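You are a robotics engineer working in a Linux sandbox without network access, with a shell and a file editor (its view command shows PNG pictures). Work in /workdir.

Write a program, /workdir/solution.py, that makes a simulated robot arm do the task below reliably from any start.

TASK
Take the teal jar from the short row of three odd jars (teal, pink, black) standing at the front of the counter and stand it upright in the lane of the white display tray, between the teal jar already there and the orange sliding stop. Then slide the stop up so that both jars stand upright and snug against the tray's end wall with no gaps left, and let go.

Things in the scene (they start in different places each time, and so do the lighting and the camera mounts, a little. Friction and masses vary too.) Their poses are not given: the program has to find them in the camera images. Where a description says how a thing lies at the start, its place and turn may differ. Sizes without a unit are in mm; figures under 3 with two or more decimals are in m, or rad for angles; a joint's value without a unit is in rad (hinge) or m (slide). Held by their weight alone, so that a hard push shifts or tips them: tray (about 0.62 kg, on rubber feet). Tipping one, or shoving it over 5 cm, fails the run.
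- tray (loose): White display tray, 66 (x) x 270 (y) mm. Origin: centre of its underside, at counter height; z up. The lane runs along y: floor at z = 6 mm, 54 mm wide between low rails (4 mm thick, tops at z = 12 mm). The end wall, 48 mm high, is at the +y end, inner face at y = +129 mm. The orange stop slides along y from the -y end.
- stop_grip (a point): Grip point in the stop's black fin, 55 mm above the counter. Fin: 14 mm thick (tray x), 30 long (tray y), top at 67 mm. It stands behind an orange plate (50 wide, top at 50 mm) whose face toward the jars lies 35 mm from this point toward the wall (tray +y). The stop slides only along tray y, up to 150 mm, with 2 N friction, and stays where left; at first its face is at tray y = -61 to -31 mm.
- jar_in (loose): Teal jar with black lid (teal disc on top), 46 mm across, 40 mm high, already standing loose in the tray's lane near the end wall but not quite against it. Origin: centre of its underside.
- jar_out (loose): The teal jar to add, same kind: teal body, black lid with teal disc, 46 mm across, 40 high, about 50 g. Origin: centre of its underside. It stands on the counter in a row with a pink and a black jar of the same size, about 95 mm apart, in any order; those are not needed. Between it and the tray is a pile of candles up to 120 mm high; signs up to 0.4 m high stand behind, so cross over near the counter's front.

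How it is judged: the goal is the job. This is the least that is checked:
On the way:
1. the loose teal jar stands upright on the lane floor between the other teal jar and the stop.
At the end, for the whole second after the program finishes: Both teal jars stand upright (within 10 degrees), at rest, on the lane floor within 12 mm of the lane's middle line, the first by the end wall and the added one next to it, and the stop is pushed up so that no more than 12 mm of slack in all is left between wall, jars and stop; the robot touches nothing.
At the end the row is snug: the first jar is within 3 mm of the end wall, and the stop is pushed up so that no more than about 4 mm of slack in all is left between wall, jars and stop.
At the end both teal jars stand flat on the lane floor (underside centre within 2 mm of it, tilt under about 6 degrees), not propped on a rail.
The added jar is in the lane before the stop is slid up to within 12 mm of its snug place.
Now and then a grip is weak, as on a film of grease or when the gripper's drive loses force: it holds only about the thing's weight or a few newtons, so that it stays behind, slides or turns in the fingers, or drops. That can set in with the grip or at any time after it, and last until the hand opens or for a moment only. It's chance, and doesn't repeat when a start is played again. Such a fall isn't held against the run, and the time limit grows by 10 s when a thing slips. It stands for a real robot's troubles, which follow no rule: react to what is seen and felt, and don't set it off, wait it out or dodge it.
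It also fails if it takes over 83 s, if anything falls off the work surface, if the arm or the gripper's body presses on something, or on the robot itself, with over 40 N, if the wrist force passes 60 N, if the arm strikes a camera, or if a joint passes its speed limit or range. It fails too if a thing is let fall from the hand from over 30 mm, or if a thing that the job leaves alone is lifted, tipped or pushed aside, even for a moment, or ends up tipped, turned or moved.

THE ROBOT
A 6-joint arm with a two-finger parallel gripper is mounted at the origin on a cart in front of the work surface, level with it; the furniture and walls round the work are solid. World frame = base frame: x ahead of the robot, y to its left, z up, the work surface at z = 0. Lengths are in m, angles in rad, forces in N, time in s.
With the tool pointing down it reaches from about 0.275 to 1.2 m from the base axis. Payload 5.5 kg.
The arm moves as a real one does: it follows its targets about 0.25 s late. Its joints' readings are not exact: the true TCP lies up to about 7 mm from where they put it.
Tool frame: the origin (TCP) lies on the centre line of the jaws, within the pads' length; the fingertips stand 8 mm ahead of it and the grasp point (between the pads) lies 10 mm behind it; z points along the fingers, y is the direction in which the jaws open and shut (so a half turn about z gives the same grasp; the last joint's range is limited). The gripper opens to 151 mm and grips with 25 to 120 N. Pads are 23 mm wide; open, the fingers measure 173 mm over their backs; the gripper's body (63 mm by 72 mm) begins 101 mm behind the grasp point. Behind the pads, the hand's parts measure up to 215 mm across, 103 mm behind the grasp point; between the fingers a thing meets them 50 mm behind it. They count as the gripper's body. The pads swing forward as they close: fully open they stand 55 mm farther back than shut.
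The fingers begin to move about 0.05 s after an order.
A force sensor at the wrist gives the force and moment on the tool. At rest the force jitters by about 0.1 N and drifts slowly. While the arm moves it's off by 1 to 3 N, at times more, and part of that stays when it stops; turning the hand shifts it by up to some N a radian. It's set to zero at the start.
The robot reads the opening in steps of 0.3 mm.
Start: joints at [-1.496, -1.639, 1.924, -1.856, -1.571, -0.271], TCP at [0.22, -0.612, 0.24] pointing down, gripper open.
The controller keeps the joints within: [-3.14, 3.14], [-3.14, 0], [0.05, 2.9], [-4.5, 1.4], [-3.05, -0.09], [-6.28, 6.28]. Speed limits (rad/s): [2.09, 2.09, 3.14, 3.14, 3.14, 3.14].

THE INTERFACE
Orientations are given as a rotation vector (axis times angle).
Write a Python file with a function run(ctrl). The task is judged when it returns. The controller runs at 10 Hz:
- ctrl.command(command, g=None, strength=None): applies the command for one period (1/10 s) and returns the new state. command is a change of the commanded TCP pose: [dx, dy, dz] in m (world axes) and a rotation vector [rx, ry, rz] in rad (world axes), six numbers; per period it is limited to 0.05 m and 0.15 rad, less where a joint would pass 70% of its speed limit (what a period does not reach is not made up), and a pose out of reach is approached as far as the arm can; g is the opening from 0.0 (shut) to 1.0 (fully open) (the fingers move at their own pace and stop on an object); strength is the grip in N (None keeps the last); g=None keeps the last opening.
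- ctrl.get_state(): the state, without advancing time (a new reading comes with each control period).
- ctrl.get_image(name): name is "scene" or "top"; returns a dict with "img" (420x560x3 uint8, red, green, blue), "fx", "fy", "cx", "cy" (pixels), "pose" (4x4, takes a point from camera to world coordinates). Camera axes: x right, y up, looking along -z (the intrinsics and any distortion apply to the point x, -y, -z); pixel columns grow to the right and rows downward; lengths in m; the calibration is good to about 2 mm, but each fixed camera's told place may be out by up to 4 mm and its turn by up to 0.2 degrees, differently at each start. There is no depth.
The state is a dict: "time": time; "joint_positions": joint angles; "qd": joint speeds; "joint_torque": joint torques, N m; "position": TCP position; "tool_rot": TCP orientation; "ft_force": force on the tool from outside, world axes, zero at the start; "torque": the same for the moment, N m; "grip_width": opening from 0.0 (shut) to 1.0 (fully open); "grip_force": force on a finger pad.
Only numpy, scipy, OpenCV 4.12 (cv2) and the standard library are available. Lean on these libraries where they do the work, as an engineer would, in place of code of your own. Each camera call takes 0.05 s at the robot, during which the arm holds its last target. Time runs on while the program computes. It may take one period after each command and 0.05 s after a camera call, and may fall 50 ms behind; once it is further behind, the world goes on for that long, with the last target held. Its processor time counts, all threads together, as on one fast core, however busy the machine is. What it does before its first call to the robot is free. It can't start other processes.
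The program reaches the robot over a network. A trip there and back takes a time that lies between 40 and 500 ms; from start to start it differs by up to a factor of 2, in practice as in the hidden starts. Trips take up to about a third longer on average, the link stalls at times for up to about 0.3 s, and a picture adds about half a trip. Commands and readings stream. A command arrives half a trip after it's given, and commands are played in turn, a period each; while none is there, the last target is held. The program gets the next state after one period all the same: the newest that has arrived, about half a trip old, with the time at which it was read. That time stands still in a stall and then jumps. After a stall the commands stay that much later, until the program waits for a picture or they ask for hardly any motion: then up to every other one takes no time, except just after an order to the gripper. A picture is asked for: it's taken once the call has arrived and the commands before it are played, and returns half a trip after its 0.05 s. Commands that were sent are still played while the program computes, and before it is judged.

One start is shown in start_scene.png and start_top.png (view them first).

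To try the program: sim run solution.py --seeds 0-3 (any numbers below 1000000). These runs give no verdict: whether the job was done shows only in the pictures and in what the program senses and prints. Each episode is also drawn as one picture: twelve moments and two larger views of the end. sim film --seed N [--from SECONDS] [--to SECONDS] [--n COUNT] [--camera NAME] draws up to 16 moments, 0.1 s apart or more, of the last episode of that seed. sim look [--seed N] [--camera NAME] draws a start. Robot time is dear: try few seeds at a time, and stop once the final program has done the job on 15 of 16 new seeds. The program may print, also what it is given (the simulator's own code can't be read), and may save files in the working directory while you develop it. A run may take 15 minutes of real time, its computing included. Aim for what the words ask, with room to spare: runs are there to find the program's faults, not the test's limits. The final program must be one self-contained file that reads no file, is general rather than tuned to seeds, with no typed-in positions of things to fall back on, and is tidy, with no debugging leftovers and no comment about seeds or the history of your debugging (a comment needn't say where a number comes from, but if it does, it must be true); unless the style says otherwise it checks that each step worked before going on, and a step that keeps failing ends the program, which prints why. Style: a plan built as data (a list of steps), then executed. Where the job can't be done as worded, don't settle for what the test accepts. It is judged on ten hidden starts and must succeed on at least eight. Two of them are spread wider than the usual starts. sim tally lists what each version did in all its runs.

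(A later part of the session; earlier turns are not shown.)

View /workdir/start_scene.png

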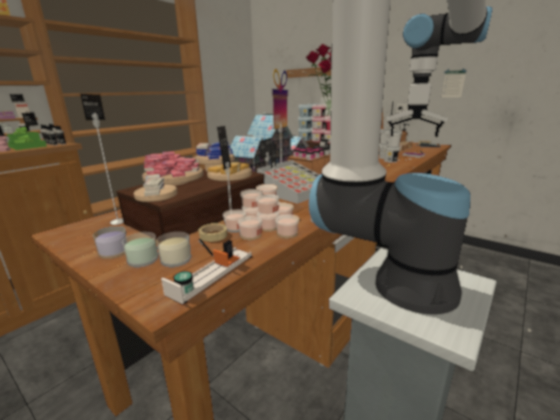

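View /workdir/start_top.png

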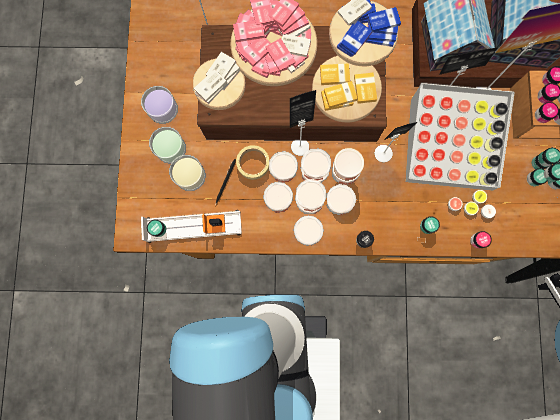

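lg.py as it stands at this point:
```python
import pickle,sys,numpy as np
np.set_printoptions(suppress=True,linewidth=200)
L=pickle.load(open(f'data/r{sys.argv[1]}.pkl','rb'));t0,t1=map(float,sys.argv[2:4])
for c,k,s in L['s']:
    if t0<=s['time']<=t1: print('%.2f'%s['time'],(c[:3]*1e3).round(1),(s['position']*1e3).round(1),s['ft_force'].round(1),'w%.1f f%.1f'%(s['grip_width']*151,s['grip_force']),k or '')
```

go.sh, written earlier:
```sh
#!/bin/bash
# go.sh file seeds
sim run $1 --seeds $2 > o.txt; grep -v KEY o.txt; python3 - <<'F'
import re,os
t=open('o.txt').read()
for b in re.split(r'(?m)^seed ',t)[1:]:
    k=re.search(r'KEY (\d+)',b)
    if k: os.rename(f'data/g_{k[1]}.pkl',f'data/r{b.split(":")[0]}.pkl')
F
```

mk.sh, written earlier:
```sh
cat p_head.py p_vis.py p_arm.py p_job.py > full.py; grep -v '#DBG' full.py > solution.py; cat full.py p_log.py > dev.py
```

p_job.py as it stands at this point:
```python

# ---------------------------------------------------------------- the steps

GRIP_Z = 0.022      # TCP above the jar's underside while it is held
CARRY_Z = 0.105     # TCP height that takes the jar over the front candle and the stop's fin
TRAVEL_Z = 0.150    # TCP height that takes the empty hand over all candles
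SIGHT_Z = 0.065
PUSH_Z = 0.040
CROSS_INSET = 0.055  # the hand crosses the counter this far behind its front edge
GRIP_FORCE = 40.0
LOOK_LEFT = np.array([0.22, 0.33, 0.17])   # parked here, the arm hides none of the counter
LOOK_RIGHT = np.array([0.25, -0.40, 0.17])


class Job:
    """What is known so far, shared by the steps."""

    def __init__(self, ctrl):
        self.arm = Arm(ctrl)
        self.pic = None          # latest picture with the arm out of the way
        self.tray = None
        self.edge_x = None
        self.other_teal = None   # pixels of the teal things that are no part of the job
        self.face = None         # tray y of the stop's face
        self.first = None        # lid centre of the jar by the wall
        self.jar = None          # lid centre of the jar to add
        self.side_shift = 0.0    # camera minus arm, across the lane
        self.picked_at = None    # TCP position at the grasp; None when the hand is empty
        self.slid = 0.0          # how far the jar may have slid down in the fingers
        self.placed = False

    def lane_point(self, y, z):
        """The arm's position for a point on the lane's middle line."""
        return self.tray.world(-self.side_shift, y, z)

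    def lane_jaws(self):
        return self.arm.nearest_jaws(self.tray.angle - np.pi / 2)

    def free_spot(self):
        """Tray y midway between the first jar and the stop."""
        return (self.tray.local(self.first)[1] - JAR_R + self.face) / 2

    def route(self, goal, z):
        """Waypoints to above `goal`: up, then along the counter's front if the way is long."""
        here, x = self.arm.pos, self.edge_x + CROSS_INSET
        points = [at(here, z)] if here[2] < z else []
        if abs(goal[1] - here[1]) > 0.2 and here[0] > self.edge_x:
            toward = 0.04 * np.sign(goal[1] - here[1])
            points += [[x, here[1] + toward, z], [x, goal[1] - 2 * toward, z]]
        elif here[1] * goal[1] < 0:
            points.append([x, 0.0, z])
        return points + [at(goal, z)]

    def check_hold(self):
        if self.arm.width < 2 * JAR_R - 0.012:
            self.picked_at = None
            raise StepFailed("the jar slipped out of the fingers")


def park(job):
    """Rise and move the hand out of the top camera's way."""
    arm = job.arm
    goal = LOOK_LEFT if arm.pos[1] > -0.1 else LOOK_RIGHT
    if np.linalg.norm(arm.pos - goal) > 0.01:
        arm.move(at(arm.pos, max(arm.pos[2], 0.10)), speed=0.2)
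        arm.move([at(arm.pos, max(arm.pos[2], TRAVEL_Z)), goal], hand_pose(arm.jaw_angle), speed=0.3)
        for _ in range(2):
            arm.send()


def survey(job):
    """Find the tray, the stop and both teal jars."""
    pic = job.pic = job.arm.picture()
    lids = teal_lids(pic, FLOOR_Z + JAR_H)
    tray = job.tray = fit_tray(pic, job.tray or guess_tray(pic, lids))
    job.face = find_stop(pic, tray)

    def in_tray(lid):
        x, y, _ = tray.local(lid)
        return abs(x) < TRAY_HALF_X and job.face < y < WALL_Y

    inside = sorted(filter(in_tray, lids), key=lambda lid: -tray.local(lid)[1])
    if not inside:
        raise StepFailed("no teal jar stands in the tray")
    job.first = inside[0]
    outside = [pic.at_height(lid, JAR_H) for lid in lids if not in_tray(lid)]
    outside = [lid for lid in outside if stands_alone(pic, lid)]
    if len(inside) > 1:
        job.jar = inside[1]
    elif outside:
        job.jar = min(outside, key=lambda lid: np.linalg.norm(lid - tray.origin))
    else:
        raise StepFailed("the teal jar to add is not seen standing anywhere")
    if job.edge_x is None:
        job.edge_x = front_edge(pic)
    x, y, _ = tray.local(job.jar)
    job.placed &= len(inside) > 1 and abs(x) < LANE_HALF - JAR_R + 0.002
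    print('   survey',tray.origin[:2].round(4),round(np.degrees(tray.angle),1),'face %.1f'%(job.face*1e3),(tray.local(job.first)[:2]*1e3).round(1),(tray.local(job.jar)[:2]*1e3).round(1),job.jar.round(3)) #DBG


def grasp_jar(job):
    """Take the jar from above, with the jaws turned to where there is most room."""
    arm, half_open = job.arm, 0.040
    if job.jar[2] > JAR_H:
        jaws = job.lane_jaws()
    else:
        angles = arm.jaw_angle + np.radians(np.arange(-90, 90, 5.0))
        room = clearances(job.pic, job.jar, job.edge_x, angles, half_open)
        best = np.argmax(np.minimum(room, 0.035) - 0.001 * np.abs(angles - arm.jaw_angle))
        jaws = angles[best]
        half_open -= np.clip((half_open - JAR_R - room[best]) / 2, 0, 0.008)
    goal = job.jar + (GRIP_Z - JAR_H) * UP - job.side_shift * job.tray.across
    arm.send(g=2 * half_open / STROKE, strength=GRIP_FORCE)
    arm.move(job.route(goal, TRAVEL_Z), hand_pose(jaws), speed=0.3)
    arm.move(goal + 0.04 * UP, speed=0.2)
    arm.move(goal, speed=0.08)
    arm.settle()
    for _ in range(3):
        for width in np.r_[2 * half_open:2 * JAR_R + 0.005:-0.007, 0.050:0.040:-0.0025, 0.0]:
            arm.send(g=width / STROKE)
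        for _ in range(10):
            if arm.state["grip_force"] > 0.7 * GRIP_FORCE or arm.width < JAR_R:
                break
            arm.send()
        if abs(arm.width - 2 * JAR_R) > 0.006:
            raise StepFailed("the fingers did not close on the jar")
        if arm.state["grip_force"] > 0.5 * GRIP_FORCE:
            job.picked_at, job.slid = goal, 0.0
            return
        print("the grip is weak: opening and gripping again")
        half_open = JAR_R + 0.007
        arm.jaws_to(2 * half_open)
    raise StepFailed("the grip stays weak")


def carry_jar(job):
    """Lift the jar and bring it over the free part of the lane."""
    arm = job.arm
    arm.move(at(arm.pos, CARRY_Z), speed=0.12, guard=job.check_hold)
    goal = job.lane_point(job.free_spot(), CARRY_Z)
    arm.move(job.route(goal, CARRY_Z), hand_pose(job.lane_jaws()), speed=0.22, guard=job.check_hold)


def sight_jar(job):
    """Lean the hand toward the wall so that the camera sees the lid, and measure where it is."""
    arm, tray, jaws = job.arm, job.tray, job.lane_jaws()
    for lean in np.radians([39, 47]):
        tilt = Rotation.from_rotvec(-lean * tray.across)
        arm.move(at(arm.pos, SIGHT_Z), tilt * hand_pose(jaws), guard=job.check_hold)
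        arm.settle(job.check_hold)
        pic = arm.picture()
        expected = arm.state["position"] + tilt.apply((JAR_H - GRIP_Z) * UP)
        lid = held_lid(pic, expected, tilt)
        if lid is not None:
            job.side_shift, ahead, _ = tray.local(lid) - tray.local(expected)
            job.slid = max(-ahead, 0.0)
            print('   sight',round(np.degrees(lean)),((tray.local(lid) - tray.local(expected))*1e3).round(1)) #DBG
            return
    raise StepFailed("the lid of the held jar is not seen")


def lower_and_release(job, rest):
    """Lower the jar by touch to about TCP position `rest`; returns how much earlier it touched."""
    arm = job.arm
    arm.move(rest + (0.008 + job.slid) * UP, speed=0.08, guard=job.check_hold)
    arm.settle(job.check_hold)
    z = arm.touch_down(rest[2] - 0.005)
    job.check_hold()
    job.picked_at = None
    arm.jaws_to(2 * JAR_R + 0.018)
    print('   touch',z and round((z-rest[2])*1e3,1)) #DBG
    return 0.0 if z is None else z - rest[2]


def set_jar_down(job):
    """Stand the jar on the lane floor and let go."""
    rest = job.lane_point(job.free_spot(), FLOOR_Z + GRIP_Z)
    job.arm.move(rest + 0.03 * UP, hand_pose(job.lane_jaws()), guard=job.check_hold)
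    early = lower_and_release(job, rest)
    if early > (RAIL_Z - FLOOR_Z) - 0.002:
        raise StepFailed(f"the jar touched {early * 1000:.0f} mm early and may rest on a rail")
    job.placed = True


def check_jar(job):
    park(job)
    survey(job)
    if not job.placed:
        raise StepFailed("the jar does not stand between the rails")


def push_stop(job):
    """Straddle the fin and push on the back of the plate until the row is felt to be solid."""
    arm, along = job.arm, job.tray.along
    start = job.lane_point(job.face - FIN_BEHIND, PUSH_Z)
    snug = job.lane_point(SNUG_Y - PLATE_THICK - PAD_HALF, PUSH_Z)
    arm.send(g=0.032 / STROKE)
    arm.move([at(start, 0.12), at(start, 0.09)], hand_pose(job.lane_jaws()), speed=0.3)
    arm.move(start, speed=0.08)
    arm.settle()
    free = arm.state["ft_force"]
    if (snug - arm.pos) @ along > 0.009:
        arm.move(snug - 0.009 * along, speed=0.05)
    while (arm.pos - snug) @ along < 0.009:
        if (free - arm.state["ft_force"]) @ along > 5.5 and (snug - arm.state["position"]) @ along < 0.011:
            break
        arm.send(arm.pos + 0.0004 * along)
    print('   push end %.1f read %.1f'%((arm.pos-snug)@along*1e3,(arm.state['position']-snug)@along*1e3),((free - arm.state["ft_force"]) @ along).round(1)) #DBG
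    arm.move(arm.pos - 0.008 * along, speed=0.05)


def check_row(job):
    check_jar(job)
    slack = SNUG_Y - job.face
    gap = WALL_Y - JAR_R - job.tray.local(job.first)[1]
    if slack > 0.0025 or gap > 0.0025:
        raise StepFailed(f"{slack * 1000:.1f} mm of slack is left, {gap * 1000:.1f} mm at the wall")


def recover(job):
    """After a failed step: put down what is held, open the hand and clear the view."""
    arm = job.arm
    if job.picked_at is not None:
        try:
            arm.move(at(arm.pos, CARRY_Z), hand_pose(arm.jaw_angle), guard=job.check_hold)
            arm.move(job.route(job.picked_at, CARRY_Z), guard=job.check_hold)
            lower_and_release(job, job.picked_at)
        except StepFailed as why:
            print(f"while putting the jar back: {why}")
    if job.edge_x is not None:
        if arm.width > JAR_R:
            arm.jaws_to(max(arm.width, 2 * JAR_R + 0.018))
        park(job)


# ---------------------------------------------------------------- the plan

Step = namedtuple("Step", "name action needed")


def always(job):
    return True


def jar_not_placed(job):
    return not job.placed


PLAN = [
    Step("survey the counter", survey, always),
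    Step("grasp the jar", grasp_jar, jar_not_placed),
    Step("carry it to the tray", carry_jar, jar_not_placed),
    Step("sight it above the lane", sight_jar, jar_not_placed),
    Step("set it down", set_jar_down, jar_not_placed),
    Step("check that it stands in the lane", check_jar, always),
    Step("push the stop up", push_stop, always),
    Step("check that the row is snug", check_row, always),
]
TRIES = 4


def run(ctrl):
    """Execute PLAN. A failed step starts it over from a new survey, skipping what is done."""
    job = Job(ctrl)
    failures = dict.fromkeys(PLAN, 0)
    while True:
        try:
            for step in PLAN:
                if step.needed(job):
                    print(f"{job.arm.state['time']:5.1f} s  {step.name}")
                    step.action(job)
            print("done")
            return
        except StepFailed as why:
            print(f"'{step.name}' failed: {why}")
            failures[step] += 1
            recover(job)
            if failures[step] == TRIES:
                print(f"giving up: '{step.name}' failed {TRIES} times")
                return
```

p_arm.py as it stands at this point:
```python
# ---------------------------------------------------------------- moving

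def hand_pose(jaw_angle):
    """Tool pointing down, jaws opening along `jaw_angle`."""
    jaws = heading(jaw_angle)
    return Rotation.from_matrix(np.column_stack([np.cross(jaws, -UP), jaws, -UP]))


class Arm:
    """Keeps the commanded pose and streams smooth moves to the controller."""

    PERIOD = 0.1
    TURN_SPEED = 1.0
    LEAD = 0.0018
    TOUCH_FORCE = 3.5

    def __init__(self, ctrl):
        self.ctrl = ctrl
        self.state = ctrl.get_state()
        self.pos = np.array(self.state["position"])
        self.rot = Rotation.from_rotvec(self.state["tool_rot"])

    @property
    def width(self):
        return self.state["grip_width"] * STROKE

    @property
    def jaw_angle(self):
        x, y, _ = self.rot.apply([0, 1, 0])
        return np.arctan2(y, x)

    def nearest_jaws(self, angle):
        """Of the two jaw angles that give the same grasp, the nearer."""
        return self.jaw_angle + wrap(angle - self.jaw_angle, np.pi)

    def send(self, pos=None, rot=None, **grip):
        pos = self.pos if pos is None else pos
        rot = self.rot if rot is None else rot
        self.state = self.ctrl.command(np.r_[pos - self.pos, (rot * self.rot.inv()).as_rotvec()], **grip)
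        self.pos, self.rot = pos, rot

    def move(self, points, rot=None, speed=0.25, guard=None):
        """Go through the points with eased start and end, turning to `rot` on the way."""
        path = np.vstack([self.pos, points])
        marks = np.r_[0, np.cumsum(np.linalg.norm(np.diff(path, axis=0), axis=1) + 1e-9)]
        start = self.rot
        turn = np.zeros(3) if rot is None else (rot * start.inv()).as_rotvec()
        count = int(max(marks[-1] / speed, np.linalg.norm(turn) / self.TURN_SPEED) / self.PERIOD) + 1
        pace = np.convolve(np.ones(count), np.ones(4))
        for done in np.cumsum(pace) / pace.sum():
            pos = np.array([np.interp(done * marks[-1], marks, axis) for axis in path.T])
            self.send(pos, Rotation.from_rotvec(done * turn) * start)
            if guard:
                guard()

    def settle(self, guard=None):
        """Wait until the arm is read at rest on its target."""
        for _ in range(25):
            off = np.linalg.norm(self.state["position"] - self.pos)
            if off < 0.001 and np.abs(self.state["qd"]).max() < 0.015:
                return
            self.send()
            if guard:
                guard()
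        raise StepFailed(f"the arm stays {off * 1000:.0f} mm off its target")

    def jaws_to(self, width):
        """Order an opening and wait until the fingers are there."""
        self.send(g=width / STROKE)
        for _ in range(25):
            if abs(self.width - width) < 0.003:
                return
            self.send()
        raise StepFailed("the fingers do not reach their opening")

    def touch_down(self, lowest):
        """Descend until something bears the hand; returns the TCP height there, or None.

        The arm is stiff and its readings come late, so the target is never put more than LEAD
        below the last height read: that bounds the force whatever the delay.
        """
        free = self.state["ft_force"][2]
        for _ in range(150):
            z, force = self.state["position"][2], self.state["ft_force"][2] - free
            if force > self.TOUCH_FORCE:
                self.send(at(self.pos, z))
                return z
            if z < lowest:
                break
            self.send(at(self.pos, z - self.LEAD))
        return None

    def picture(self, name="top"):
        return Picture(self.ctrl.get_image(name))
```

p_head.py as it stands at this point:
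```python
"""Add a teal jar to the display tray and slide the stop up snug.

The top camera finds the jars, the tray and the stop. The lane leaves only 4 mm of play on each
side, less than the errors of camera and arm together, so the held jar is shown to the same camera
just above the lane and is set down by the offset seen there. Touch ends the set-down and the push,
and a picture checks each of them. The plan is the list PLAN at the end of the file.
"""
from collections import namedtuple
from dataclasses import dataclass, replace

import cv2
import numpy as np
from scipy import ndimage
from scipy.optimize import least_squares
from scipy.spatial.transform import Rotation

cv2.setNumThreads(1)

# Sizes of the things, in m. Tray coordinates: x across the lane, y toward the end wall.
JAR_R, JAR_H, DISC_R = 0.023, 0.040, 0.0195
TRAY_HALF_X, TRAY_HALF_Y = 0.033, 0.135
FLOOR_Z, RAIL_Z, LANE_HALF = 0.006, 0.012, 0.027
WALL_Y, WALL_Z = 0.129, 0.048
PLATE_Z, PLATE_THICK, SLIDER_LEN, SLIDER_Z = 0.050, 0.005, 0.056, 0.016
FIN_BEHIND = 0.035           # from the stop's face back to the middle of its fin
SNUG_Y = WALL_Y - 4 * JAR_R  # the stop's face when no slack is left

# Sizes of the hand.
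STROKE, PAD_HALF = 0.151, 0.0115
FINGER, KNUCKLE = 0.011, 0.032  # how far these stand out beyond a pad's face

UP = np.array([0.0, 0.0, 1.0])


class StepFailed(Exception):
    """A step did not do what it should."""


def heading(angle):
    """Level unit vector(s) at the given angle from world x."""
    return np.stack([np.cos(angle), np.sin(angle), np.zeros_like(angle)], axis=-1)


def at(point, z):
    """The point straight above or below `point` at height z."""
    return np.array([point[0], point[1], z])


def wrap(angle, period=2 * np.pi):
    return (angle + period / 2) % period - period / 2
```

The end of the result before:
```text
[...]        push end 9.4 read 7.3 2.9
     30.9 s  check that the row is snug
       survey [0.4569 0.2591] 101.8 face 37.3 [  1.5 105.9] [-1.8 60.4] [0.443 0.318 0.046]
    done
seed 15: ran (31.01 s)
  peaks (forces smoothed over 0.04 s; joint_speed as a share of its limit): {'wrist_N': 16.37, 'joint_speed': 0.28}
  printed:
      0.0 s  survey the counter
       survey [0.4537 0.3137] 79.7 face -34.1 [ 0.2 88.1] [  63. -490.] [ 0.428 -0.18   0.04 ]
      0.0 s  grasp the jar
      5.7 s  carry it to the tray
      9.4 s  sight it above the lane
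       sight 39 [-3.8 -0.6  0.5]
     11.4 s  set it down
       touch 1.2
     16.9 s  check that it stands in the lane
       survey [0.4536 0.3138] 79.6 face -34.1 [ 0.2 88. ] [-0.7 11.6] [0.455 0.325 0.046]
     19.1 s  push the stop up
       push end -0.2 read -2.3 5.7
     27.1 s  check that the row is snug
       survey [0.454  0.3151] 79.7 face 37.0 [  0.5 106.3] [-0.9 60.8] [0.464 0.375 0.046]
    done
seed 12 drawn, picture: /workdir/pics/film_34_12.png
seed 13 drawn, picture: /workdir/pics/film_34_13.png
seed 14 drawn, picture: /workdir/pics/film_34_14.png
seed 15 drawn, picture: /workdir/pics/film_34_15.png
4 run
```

```bash
cd /workdir; cat > pf.py <<'E'
import pickle,sys,numpy as np,cv2
S=sys.argv[1:];W=np.full((260*len(S),1400,3),255,np.uint8)
for n,s in enumerate(S):
    L=pickle.load(open(f'data/r{s}.pkl','rb'))['s']
    k0=[i for i,(c,k,st) in enumerate(L) if k.get('g') and abs(k['g']*151-32)<.1][-1]
    R=[st for c,k,st in L[k0:] if st['position'][2]<.0412]
    P=np.array([r['position'] for r in R]);F=np.array([r['ft_force'] for r in R]);a=P[np.argmax(P[:,1])]-P[0];a/=np.linalg.norm(a)
    d=(P-P[0])@a;f=(F[0]-F)@a;y0=260*n+210
    for v in range(0,8):cv2.line(W,(0,y0-28*v),(1400,y0-28*v),(200,200,200));cv2.putText(W,str(v),(0,y0-28*v),0,.4,0)
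    t=np.arange(len(R))*11+20
    for arr,col in((f,(0,0,255)),(d*60,(255,0,0)),((F-F[0])[:,2],(0,160,0))):cv2.polylines(W,[np.c_[t,y0-28*arr].astype('i4')],0,col,1+(col[2]>0))
cv2.imwrite('a.png',W)
E
python3 pf.py 12 13 14 15; python3 lg.py 14 11.5 18
```

View /workdir/a.png

View /workdir/pics/film_34_14.png

```text
11.57 [0. 0. 0.] [456.1 259.5  65.7] [ 0.4  0.5 -0.7] w44.1 f41.0 
11.68 [0. 0. 0.] [456.3 259.7  65.2] [ 0.1  0.3 -0.6] w44.1 f41.0 
11.78 [0. 0. 0.] [456.5 259.9  65.1] [ 0.1 -0.3 -0.9] w44.1 f41.0 
11.88 [0. 0. 0.] [456.6 260.   65. ] [-0.   0.3 -0.9] w44.1 f41.0 
11.97 [0. 0. 0.] [456.6 260.   64.9] [ 0.1  0.  -0.9] w44.1 f41.0 
12.44 [ 0.1  0.  -0.3] [456.6 260.   64.9] [-0.1  0.  -0.9] w44.1 f41.0 
12.54 [ 0.2  0.  -0.5] [456.6 260.   64.9] [-0.1 -0.  -0.9] w44.1 f41.0 
12.67 [ 0.3  0.1 -0.8] [456.6 260.   64.9] [-0.2  0.3 -0.8] w44.1 f41.0 
12.77 [ 0.4  0.1 -1. ] [456.6 260.   64.7] [ 0.2  1.1 -0.7] w44.1 f41.0 
12.87 [ 0.4  0.1 -1. ] [456.6 260.   64.4] [ 0.3  1.5 -0.9] w44.1 f41.0 
12.97 [ 0.4  0.1 -1. ] [456.4 259.7  63.8] [-1.   1.3 -0.9] w44.1 f41.0 
13.07 [ 0.4  0.1 -1. ] [456.2 259.3  62.7] [-0.6  2.  -1.9] w44.1 f41.0 
13.15 [ 0.3  0.1 -0.8] [456.  258.9  61.6] [ 0.1  1.6 -0.2] w44.1 f41.0 
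13.26 [ 0.2  0.  -0.5] [455.9 258.4  60.1] [-0.1  0.6 -0.4] w44.1 f41.0 
13.36 [ 0.1  0.  -0.3] [455.9 258.3  58.6] [ 0.   0.  -1.2] w44.1 f41.0 
13.47 [ 0.   0.  -1.8] [456.3 258.4  57.5] [ 0.4 -1.3 -0.5] w44.1 f41.0 
13.57 [ 0.   0.  -3.7] [456.9 258.9  57. ] [ 0.3 -1.1 -1. ] w44.1 f41.0 
13.67 [ 0.   0.  -5.5] [457.8 259.4  57. ] [ 0.8 -0.7 -0.6] w44.1 f41.0 
13.73 [ 0.   0.  -5.5] [458.3 259.7  57. ] [ 0.  -1.1 -0.6] w44.1 f41.0 
13.87 [ 0.   0.  -3.7] [459.1 260.1  55.9] [-0.5 -0.9 -0.3] w44.1 f41.0 
13.97 [ 0.   0.  -1.8] [459.4 260.3  53.3] [ 0.4 -0.1 -0. ] w44.1 f41.0 
14.06 [0. 0. 0.] [459.5 260.5  49.8] [ 0.7  0.9 -1. ] w44.1 f41.0 
14.15 [0. 0. 0.] [459.5 260.5  45.7] [ 0.6  0.  -0.9] w44.1 f41.0 
14.24 [0. 0. 0.] [459.5 260.6  42.1] [ 0.1  1.2 -1.2] w44.1 f41.0 
14.36 [0. 0. 0.] [459.5 260.6  38.9] [ 0.3  0.3 -1.2] w44.1 f41.0 
14.43 [0. 0. 0.] [459.5 260.6  37.6] [ 0.3  0.3 -1. ] w44.1 f41.0 
14.57 [0. 0. 0.] [459.5 260.6  36.6] [-0.1 -0.  -1.3] w44.1 f41.0 
14.67 [ 0.   0.  -1.2] [459.5 260.6  36.2] [ 0.1  0.1 -0.9] w44.1 f41.0 
14.76 [ 0.   0.  -0.3] [459.5 260.6  36.1] [ 0.1  0.  -0.8] w44.1 f41.0 
14.86 [ 0.   0.  -0.1] [459.5 260.6  36. ] [ 0.1  0.1 -1. ] w44.1 f41.0 
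14.97 [ 0.   0.  -0.1] [459.6 260.6  35.7] [ 0.   0.2 -0.7] w44.1 f41.0 
15.07 [ 0.   0.  -0.3] [459.5 260.6  35.2] [ 0.2 -0.2 -0.7] w44.1 f41.0 
15.15 [ 0.   0.  -0.5] [459.5 260.6  34.9] [ 0.4 -0.2 -0.7] w44.1 f41.0 
15.26 [ 0.   0.  -0.4] [459.5 260.6  34.5] [ 0.  -0.  -0.5] w44.1 f41.0 
15.36 [ 0.   0.  -0.3] [459.5 260.6  34.3] [ 0.1 -0.  -0.7] w44.1 f41.0 
15.46 [ 0.   0.  -0.2] [459.6 260.6  34. ] [ 0.1  0.  -0.5] w44.1 f41.0 
15.57 [ 0.   0.  -0.3] [459.5 260.6  33.6] [ 0.1 -0.3 -0.5] w44.1 f41.0 
15.67 [ 0.   0.  -0.4] [459.5 260.6  33.3] [-0.1 -0.2 -0.5] w44.1 f41.0 
15.74 [ 0.   0.  -0.4] [459.5 260.6  33. ] [-0.1 -0.  -0.6] w44.1 f41.0 
15.87 [ 0.   0.  -0.3] [459.5 260.6  32.6] [-0.2 -0.1 -0.5] w44.1 f41.0 
15.97 [ 0.   0.  -0.4] [459.5 260.6  32.3] [-0.3  0.2 -0.7] w44.1 f41.0 
16.06 [ 0.   0.  -0.3] [459.5 260.6  32. ] [-0.4  0.2 -0.6] w44.1 f41.0 
16.07 [ 0.   0.  -0.3] [459.5 260.6  32. ] [-0.3  0.1 -0.5] w44.1 f41.0 
16.07 [ 0.  0. -0.] [459.5 260.6  32. ] [-0.3  0.1 -0.5] w44.1 f41.0 
16.36 [0. 0. 0.] [459.5 260.6  31.1] [ 0.   0.1 -0.8] w44.1 f41.0 
16.47 [ 0.   0.  -0.9] [459.5 260.6  30.8] [ 0.1 -0.2 -0.6] w44.1 f41.0 
16.57 [ 0.   0.  -0.3] [459.6 260.6  30.6] [-0.   0.1 -0.7] w44.1 f41.0 
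16.64 [ 0.   0.  -0.2] [459.5 260.6  30.4] [ 0.1  0.2 -0.7] w44.1 f41.0 
16.76 [ 0.   0.  -0.1] [459.5 260.6  30.1] [ 0.  -0.1 -0.4] w44.1 f41.0 
16.86 [ 0.   0.  -0.3] [459.5 260.6  29.6] [-0.  -0.2 -0.5] w44.1 f41.0 
16.93 [ 0.   0.  -0.4] [459.5 260.6  29.4] [ 0.2 -0.3 -0.2] w44.1 f41.0 
17.07 [ 0.   0.  -0.3] [459.5 260.6  28.9] [-0.1  0.  -0.4] w44.1 f41.0 
17.17 [ 0.   0.  -0.5] [459.5 260.6  28.7] [ 0.  -0.1 -0.4] w44.1 f41.0 
17.26 [ 0.   0.  -0.2] [459.5 260.6  28.4] [ 0.   0.2 -0.4] w44.1 f41.0 
17.37 [ 0.   0.  -0.3] [459.7 260.6  28.2] [-0.5  0.   4.1] w44.1 f41.4 
17.43 [0.  0.  1.6] [459.9 260.7  28.1] [-1.  -0.1  7. ] w44.1 f41.7 
17.57 [0. 0. 0.] [460.3 260.7  28. ] [-1.8 -0.7 12.9] w44.1 f42.3 {'g': 0.423841059602649}
17.67 [0. 0. 0.] [460.6 260.8  27.9] [-2.4 -0.4 16. ] w44.1 f42.5 
17.77 [0. 0. 0.] [460.5 260.8  27.9] [-0.4  0.8 -0.4] w46.7 f0.0 
17.87 [0. 0. 0.] [459.6 260.6  27.6] [-0.6  0.1  0. ] w62.3 f0.0 
17.96 [0.  0.  4.5] [459.6 260.6  27.9] [-0.2  0.2  0. ] w64.0 f0.0
```

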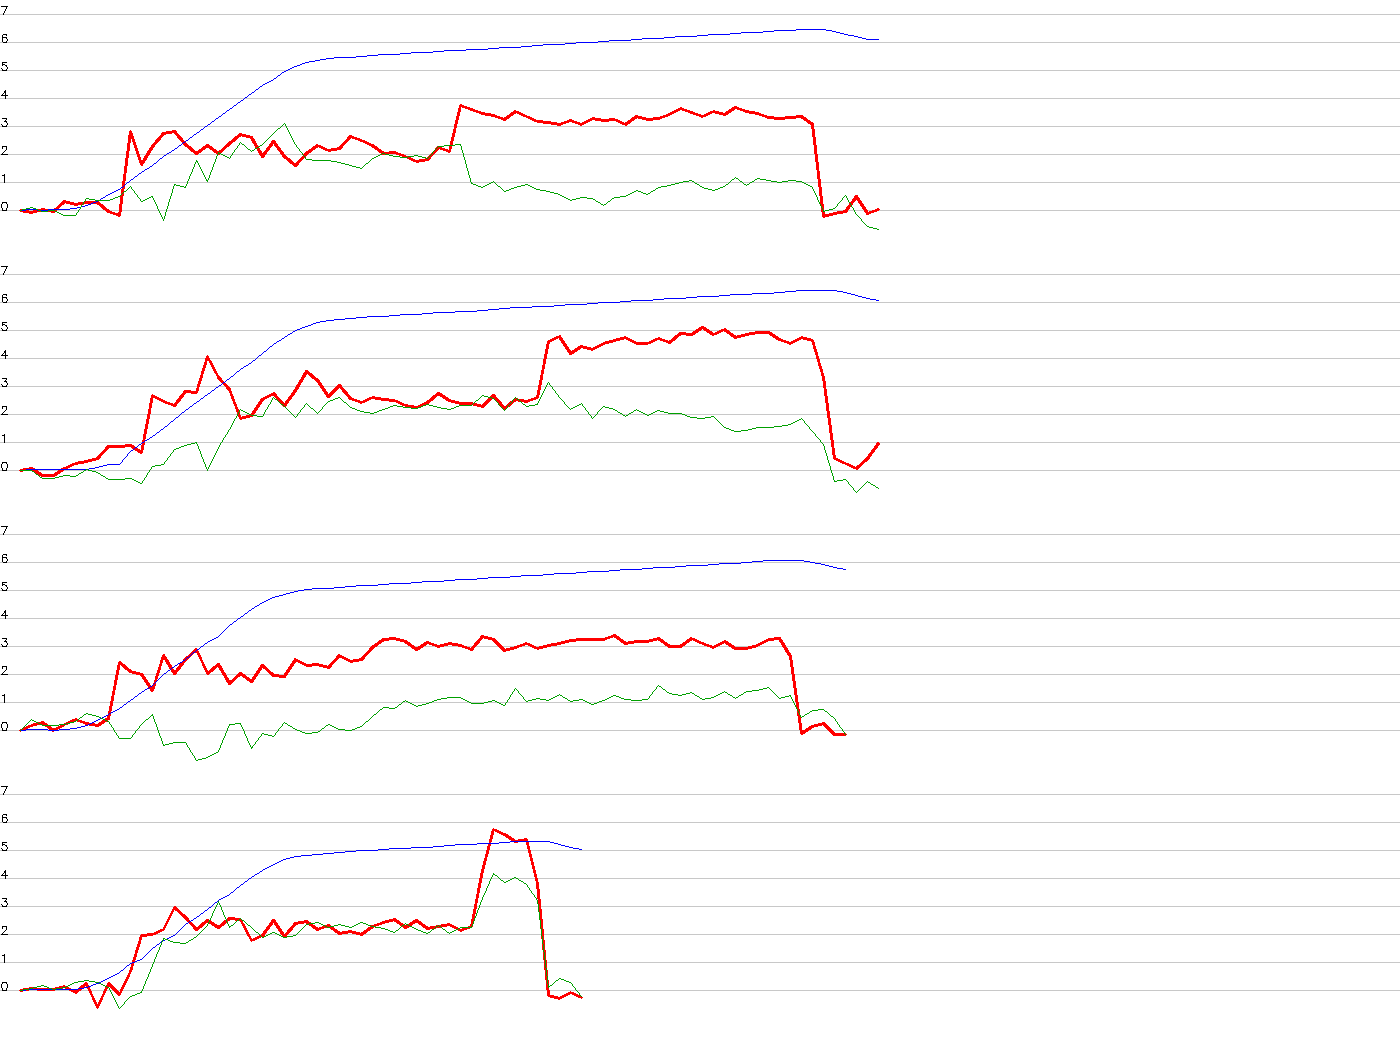

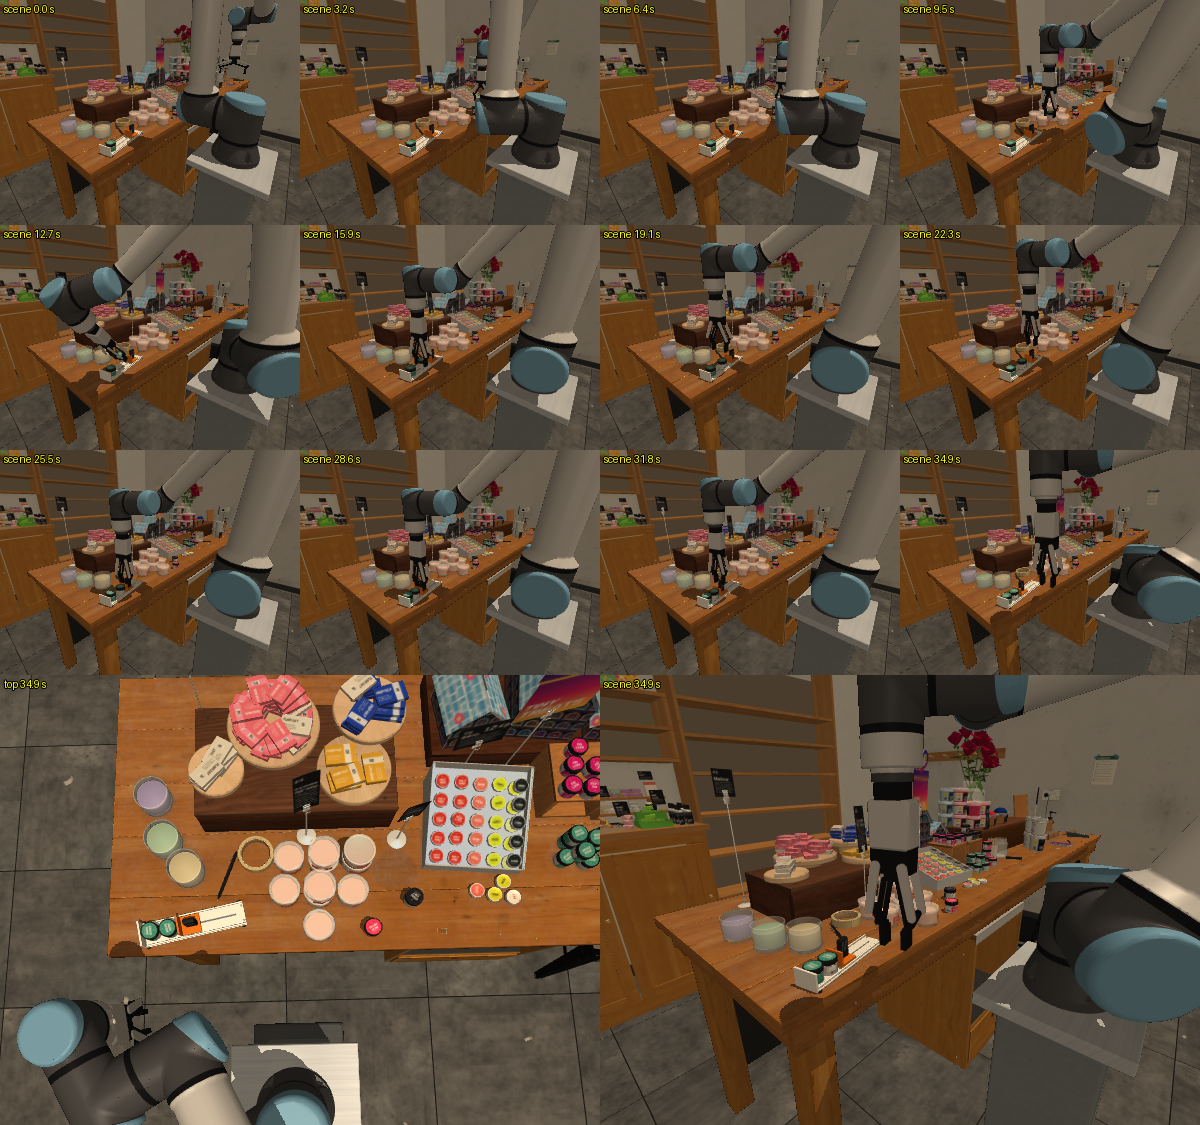

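```bash
cd /workdir; python3 - <<'E'
s=open('p_job.py').read()
i,j=s.index('def push_stop'),s.index('def check_row')
s=s[:i]+'''def push_stop(job):
    """Straddle the fin, feel for the back of the plate, and push it on by the slack seen.

    The tray slides at little more force than the stop, so force cannot tell when the row is snug.
    The push slopes down a little: the fingers' drag then holds the tray down, not up.
    """
    arm, along = job.arm, job.tray.along
    start = job.lane_point(job.face - FIN_BEHIND, PUSH_Z)
    arm.send(g=0.032 / STROKE)
    arm.move([at(start, 0.12), at(start, 0.09)], hand_pose(job.lane_jaws()), speed=0.3)
    arm.move(start, speed=0.08)
    arm.settle()
    way = along - 0.07 * UP
    contact = arm.feel_along(way, FIN_BEHIND - PAD_HALF + 0.006)
    if contact is not None:
        left = SNUG_Y - job.face + 0.002 - (arm.pos - contact) @ along
        print('   contact %.1f left %.1f'%((contact-start)@along*1e3,left*1e3)) #DBG
        for length, speed in ((left - 0.008, 0.05), (min(left, 0.008), 0.015)):
            if length > 0:
                arm.move(arm.pos + length * way, speed=speed)
        for _ in range(4):
            arm.send()
    arm.move(arm.pos - 0.007 * along, speed=0.05)
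    if contact is None:
        raise StepFailed("the stop's plate was not felt")


'''+s[j:]
s=s.replace("PUSH_Z = 0.040","PUSH_Z = 0.042")
open('p_job.py','w').write(s)
s=open('p_arm.py').read()
s=s.replace('''    def picture(self''','''    def feel_along(self, way, limit):
        """Creep along `way` until something yields under a light push; returns where it began."""
        rest = []
        for _ in range(3):
            self.send()
            rest.append(self.state["ft_force"])
        start, pressed = self.pos, []
        clear = self.state["position"]
        while (clear - start) @ way < limit and (self.pos - start) @ way < limit + 0.012:
            last = self.state["time"]
            self.send(self.pos + 0.0008 * way)
            if self.state["time"] == last:
                continue
            if (np.mean(rest, axis=0) - self.state["ft_force"])[:2] @ way[:2] < self.FEEL_FORCE:
                clear, pressed = self.state["position"], []
            else:
                pressed.append(self.state["position"])
                if len(pressed) == 3:
                    return (clear + pressed[0]) / 2
        return None

    def picture(self''').replace("    TOUCH_FORCE = 3.5\n","    TOUCH_FORCE = 3.5\n    FEEL_FORCE = 1.2\n")
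open('p_arm.py','w').write(s)
s=open('p_head.py').read()
s=s.replace("PLATE_Z, PLATE_THICK, SLIDER_LEN, SLIDER_Z = 0.050, 0.005, 0.056","PLATE_Z, SLIDER_LEN, SLIDER_Z = 0.050, 0.056")
open('p_head.py','w').write(s)
E
sed -i 's/<.0412/<.0432/' pf.py
cat > f.sh <<'E'
grep -v -E ' s  (survey|grasp|carry|sight|set|check|push)|printed|drawn' | sed 's/(forces smoothed.*limit)//'
E
sh mk.sh; ./go.sh dev.py 14,20,23,24,28,30 | sh f.sh;  python3 pf.py 14 20 23 24
```

View /workdir/a.png

```text
seed 14: ran (50.12 s)
  peaks : {'wrist_N': 19.97, 'joint_speed': 0.3}
       survey [0.46  0.244] 101.5 face -37.1 [ 1.3 92.6] [ -73.4 -641.5] [ 0.516 -0.399  0.04 ]
       sight 39 [-5.2 -5.4  4.3]
       touch 8.0
    'set it down' failed: the jar touched 8 mm early and may rest on a rail
       survey [0.46   0.2439] 101.6 face -37.1 [ 1.3 92.7] [ 0.5 12.9] [0.458 0.257 0.046]
       sight 39 [-3.4  3.6 -3. ]
       touch 0.3
       survey [0.46   0.2441] 101.6 face -37.1 [ 1.2 92.6] [-1.3 16.1] [0.456 0.26  0.046]
       contact 10.9 left 70.1
       survey [0.4598 0.2448] 101.5 face 37.9 [  1.5 106.3] [-1.2 60.7] [0.447 0.304 0.046]
    done
seed 20: ran (34.03 s)
  peaks : {'wrist_N': 17.43, 'joint_speed': 0.31}
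       survey [0.4357 0.2141] 90.7 face -41.9 [ 0.  87.8] [ -11.5 -606.1] [ 0.432 -0.392  0.04 ]
       sight 39 [-4.7 -2.3  1.8]
       touch 0.4
       survey [0.4357 0.2139] 90.6 face -41.6 [-0.2 88. ] [0.4 9.3] [0.436 0.223 0.046]
       contact 20.0 left 74.3
       survey [0.4356 0.2139] 90.5 face 37.1 [ -0.3 106.6] [ 0.2 61.1] [0.435 0.275 0.046]
    done
seed 23: ran (34.85 s)
  peaks : {'wrist_N': 15.3, 'joint_speed': 0.27}
       survey [0.4512 0.3036] 80.9 face -41.2 [ 0.5 99.3] [ 185.9 -600.8] [ 0.54  -0.319  0.04 ]
       sight 39 [-0.6 -1.8  1.5]
       touch 0.5
       survey [0.4513 0.3037] 80.9 face -41.3 [ 0.4 99.1] [ 0.1 13.9] [0.454 0.317 0.046]
       contact 18.4 left 74.7
       survey [0.4514 0.3039] 80.9 face 37.2 [  0.2 105.4] [ 0.  60.2] [0.461 0.363 0.046]
    done
seed 24: ran (31.28 s)
  peaks : {'wrist_N': 17.2, 'joint_speed': 0.34}
       survey [0.4293 0.173 ] 90.3 face -47.2 [-0.2 95.1] [  14.8 -396.3] [ 0.446 -0.223  0.04 ]
       sight 39 [-6.2 -0.   0. ]
       touch 0.7
       survey [0.4294 0.173 ] 90.3 face -47.2 [-0.2 95.1] [-1.1  8.4] [0.428 0.181 0.046]
       contact 9.8 left 80.9
       survey [0.4294 0.173 ] 90.2 face 38.1 [ -0.2 106.4] [-1.1 60.8] [0.428 0.234 0.046]
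    done
seed 28: ran (33.63 s, 0.05 s of it while the program computed)
  peaks : {'wrist_N': 15.28, 'joint_speed': 0.27}
       survey [0.476  0.3299] 79.5 face -51.1 [-2.2 90.7] [ 133.2 -681.6] [ 0.482 -0.364  0.04 ]
       sight 39 [-4.1  0.  -0. ]
       touch 0.7
       survey [0.476  0.3301] 79.5 face -51.2 [-2.2 90.6] [-0.7  3.2] [0.476 0.333 0.046]
       contact 12.7 left 84.5
       survey [0.4762 0.3305] 79.5 face 37.4 [ -2.5 106.1] [-0.7 60.5] [0.487 0.39  0.046]
    done
seed 30: ran (34.79 s)
  peaks : {'wrist_N': 19.55, 'joint_speed': 0.31}
       survey [0.4372 0.1946] 92.2 face -42.9 [ 0.4 99.9] [ -13.4 -584.1] [ 0.446 -0.39   0.04 ]
       sight 39 [-7.6 -4.2  3.4]
       touch 0.4
       survey [0.4373 0.1946] 92.2 face -42.9 [ 0.4 99.9] [-0.  11.3] [0.437 0.206 0.046]
       contact 19.1 left 76.2
       survey [0.4372 0.1947] 92.2 face 37.9 [  0.4 106.2] [-0.  60.9] [0.435 0.256 0.046]
    done
6 run
```

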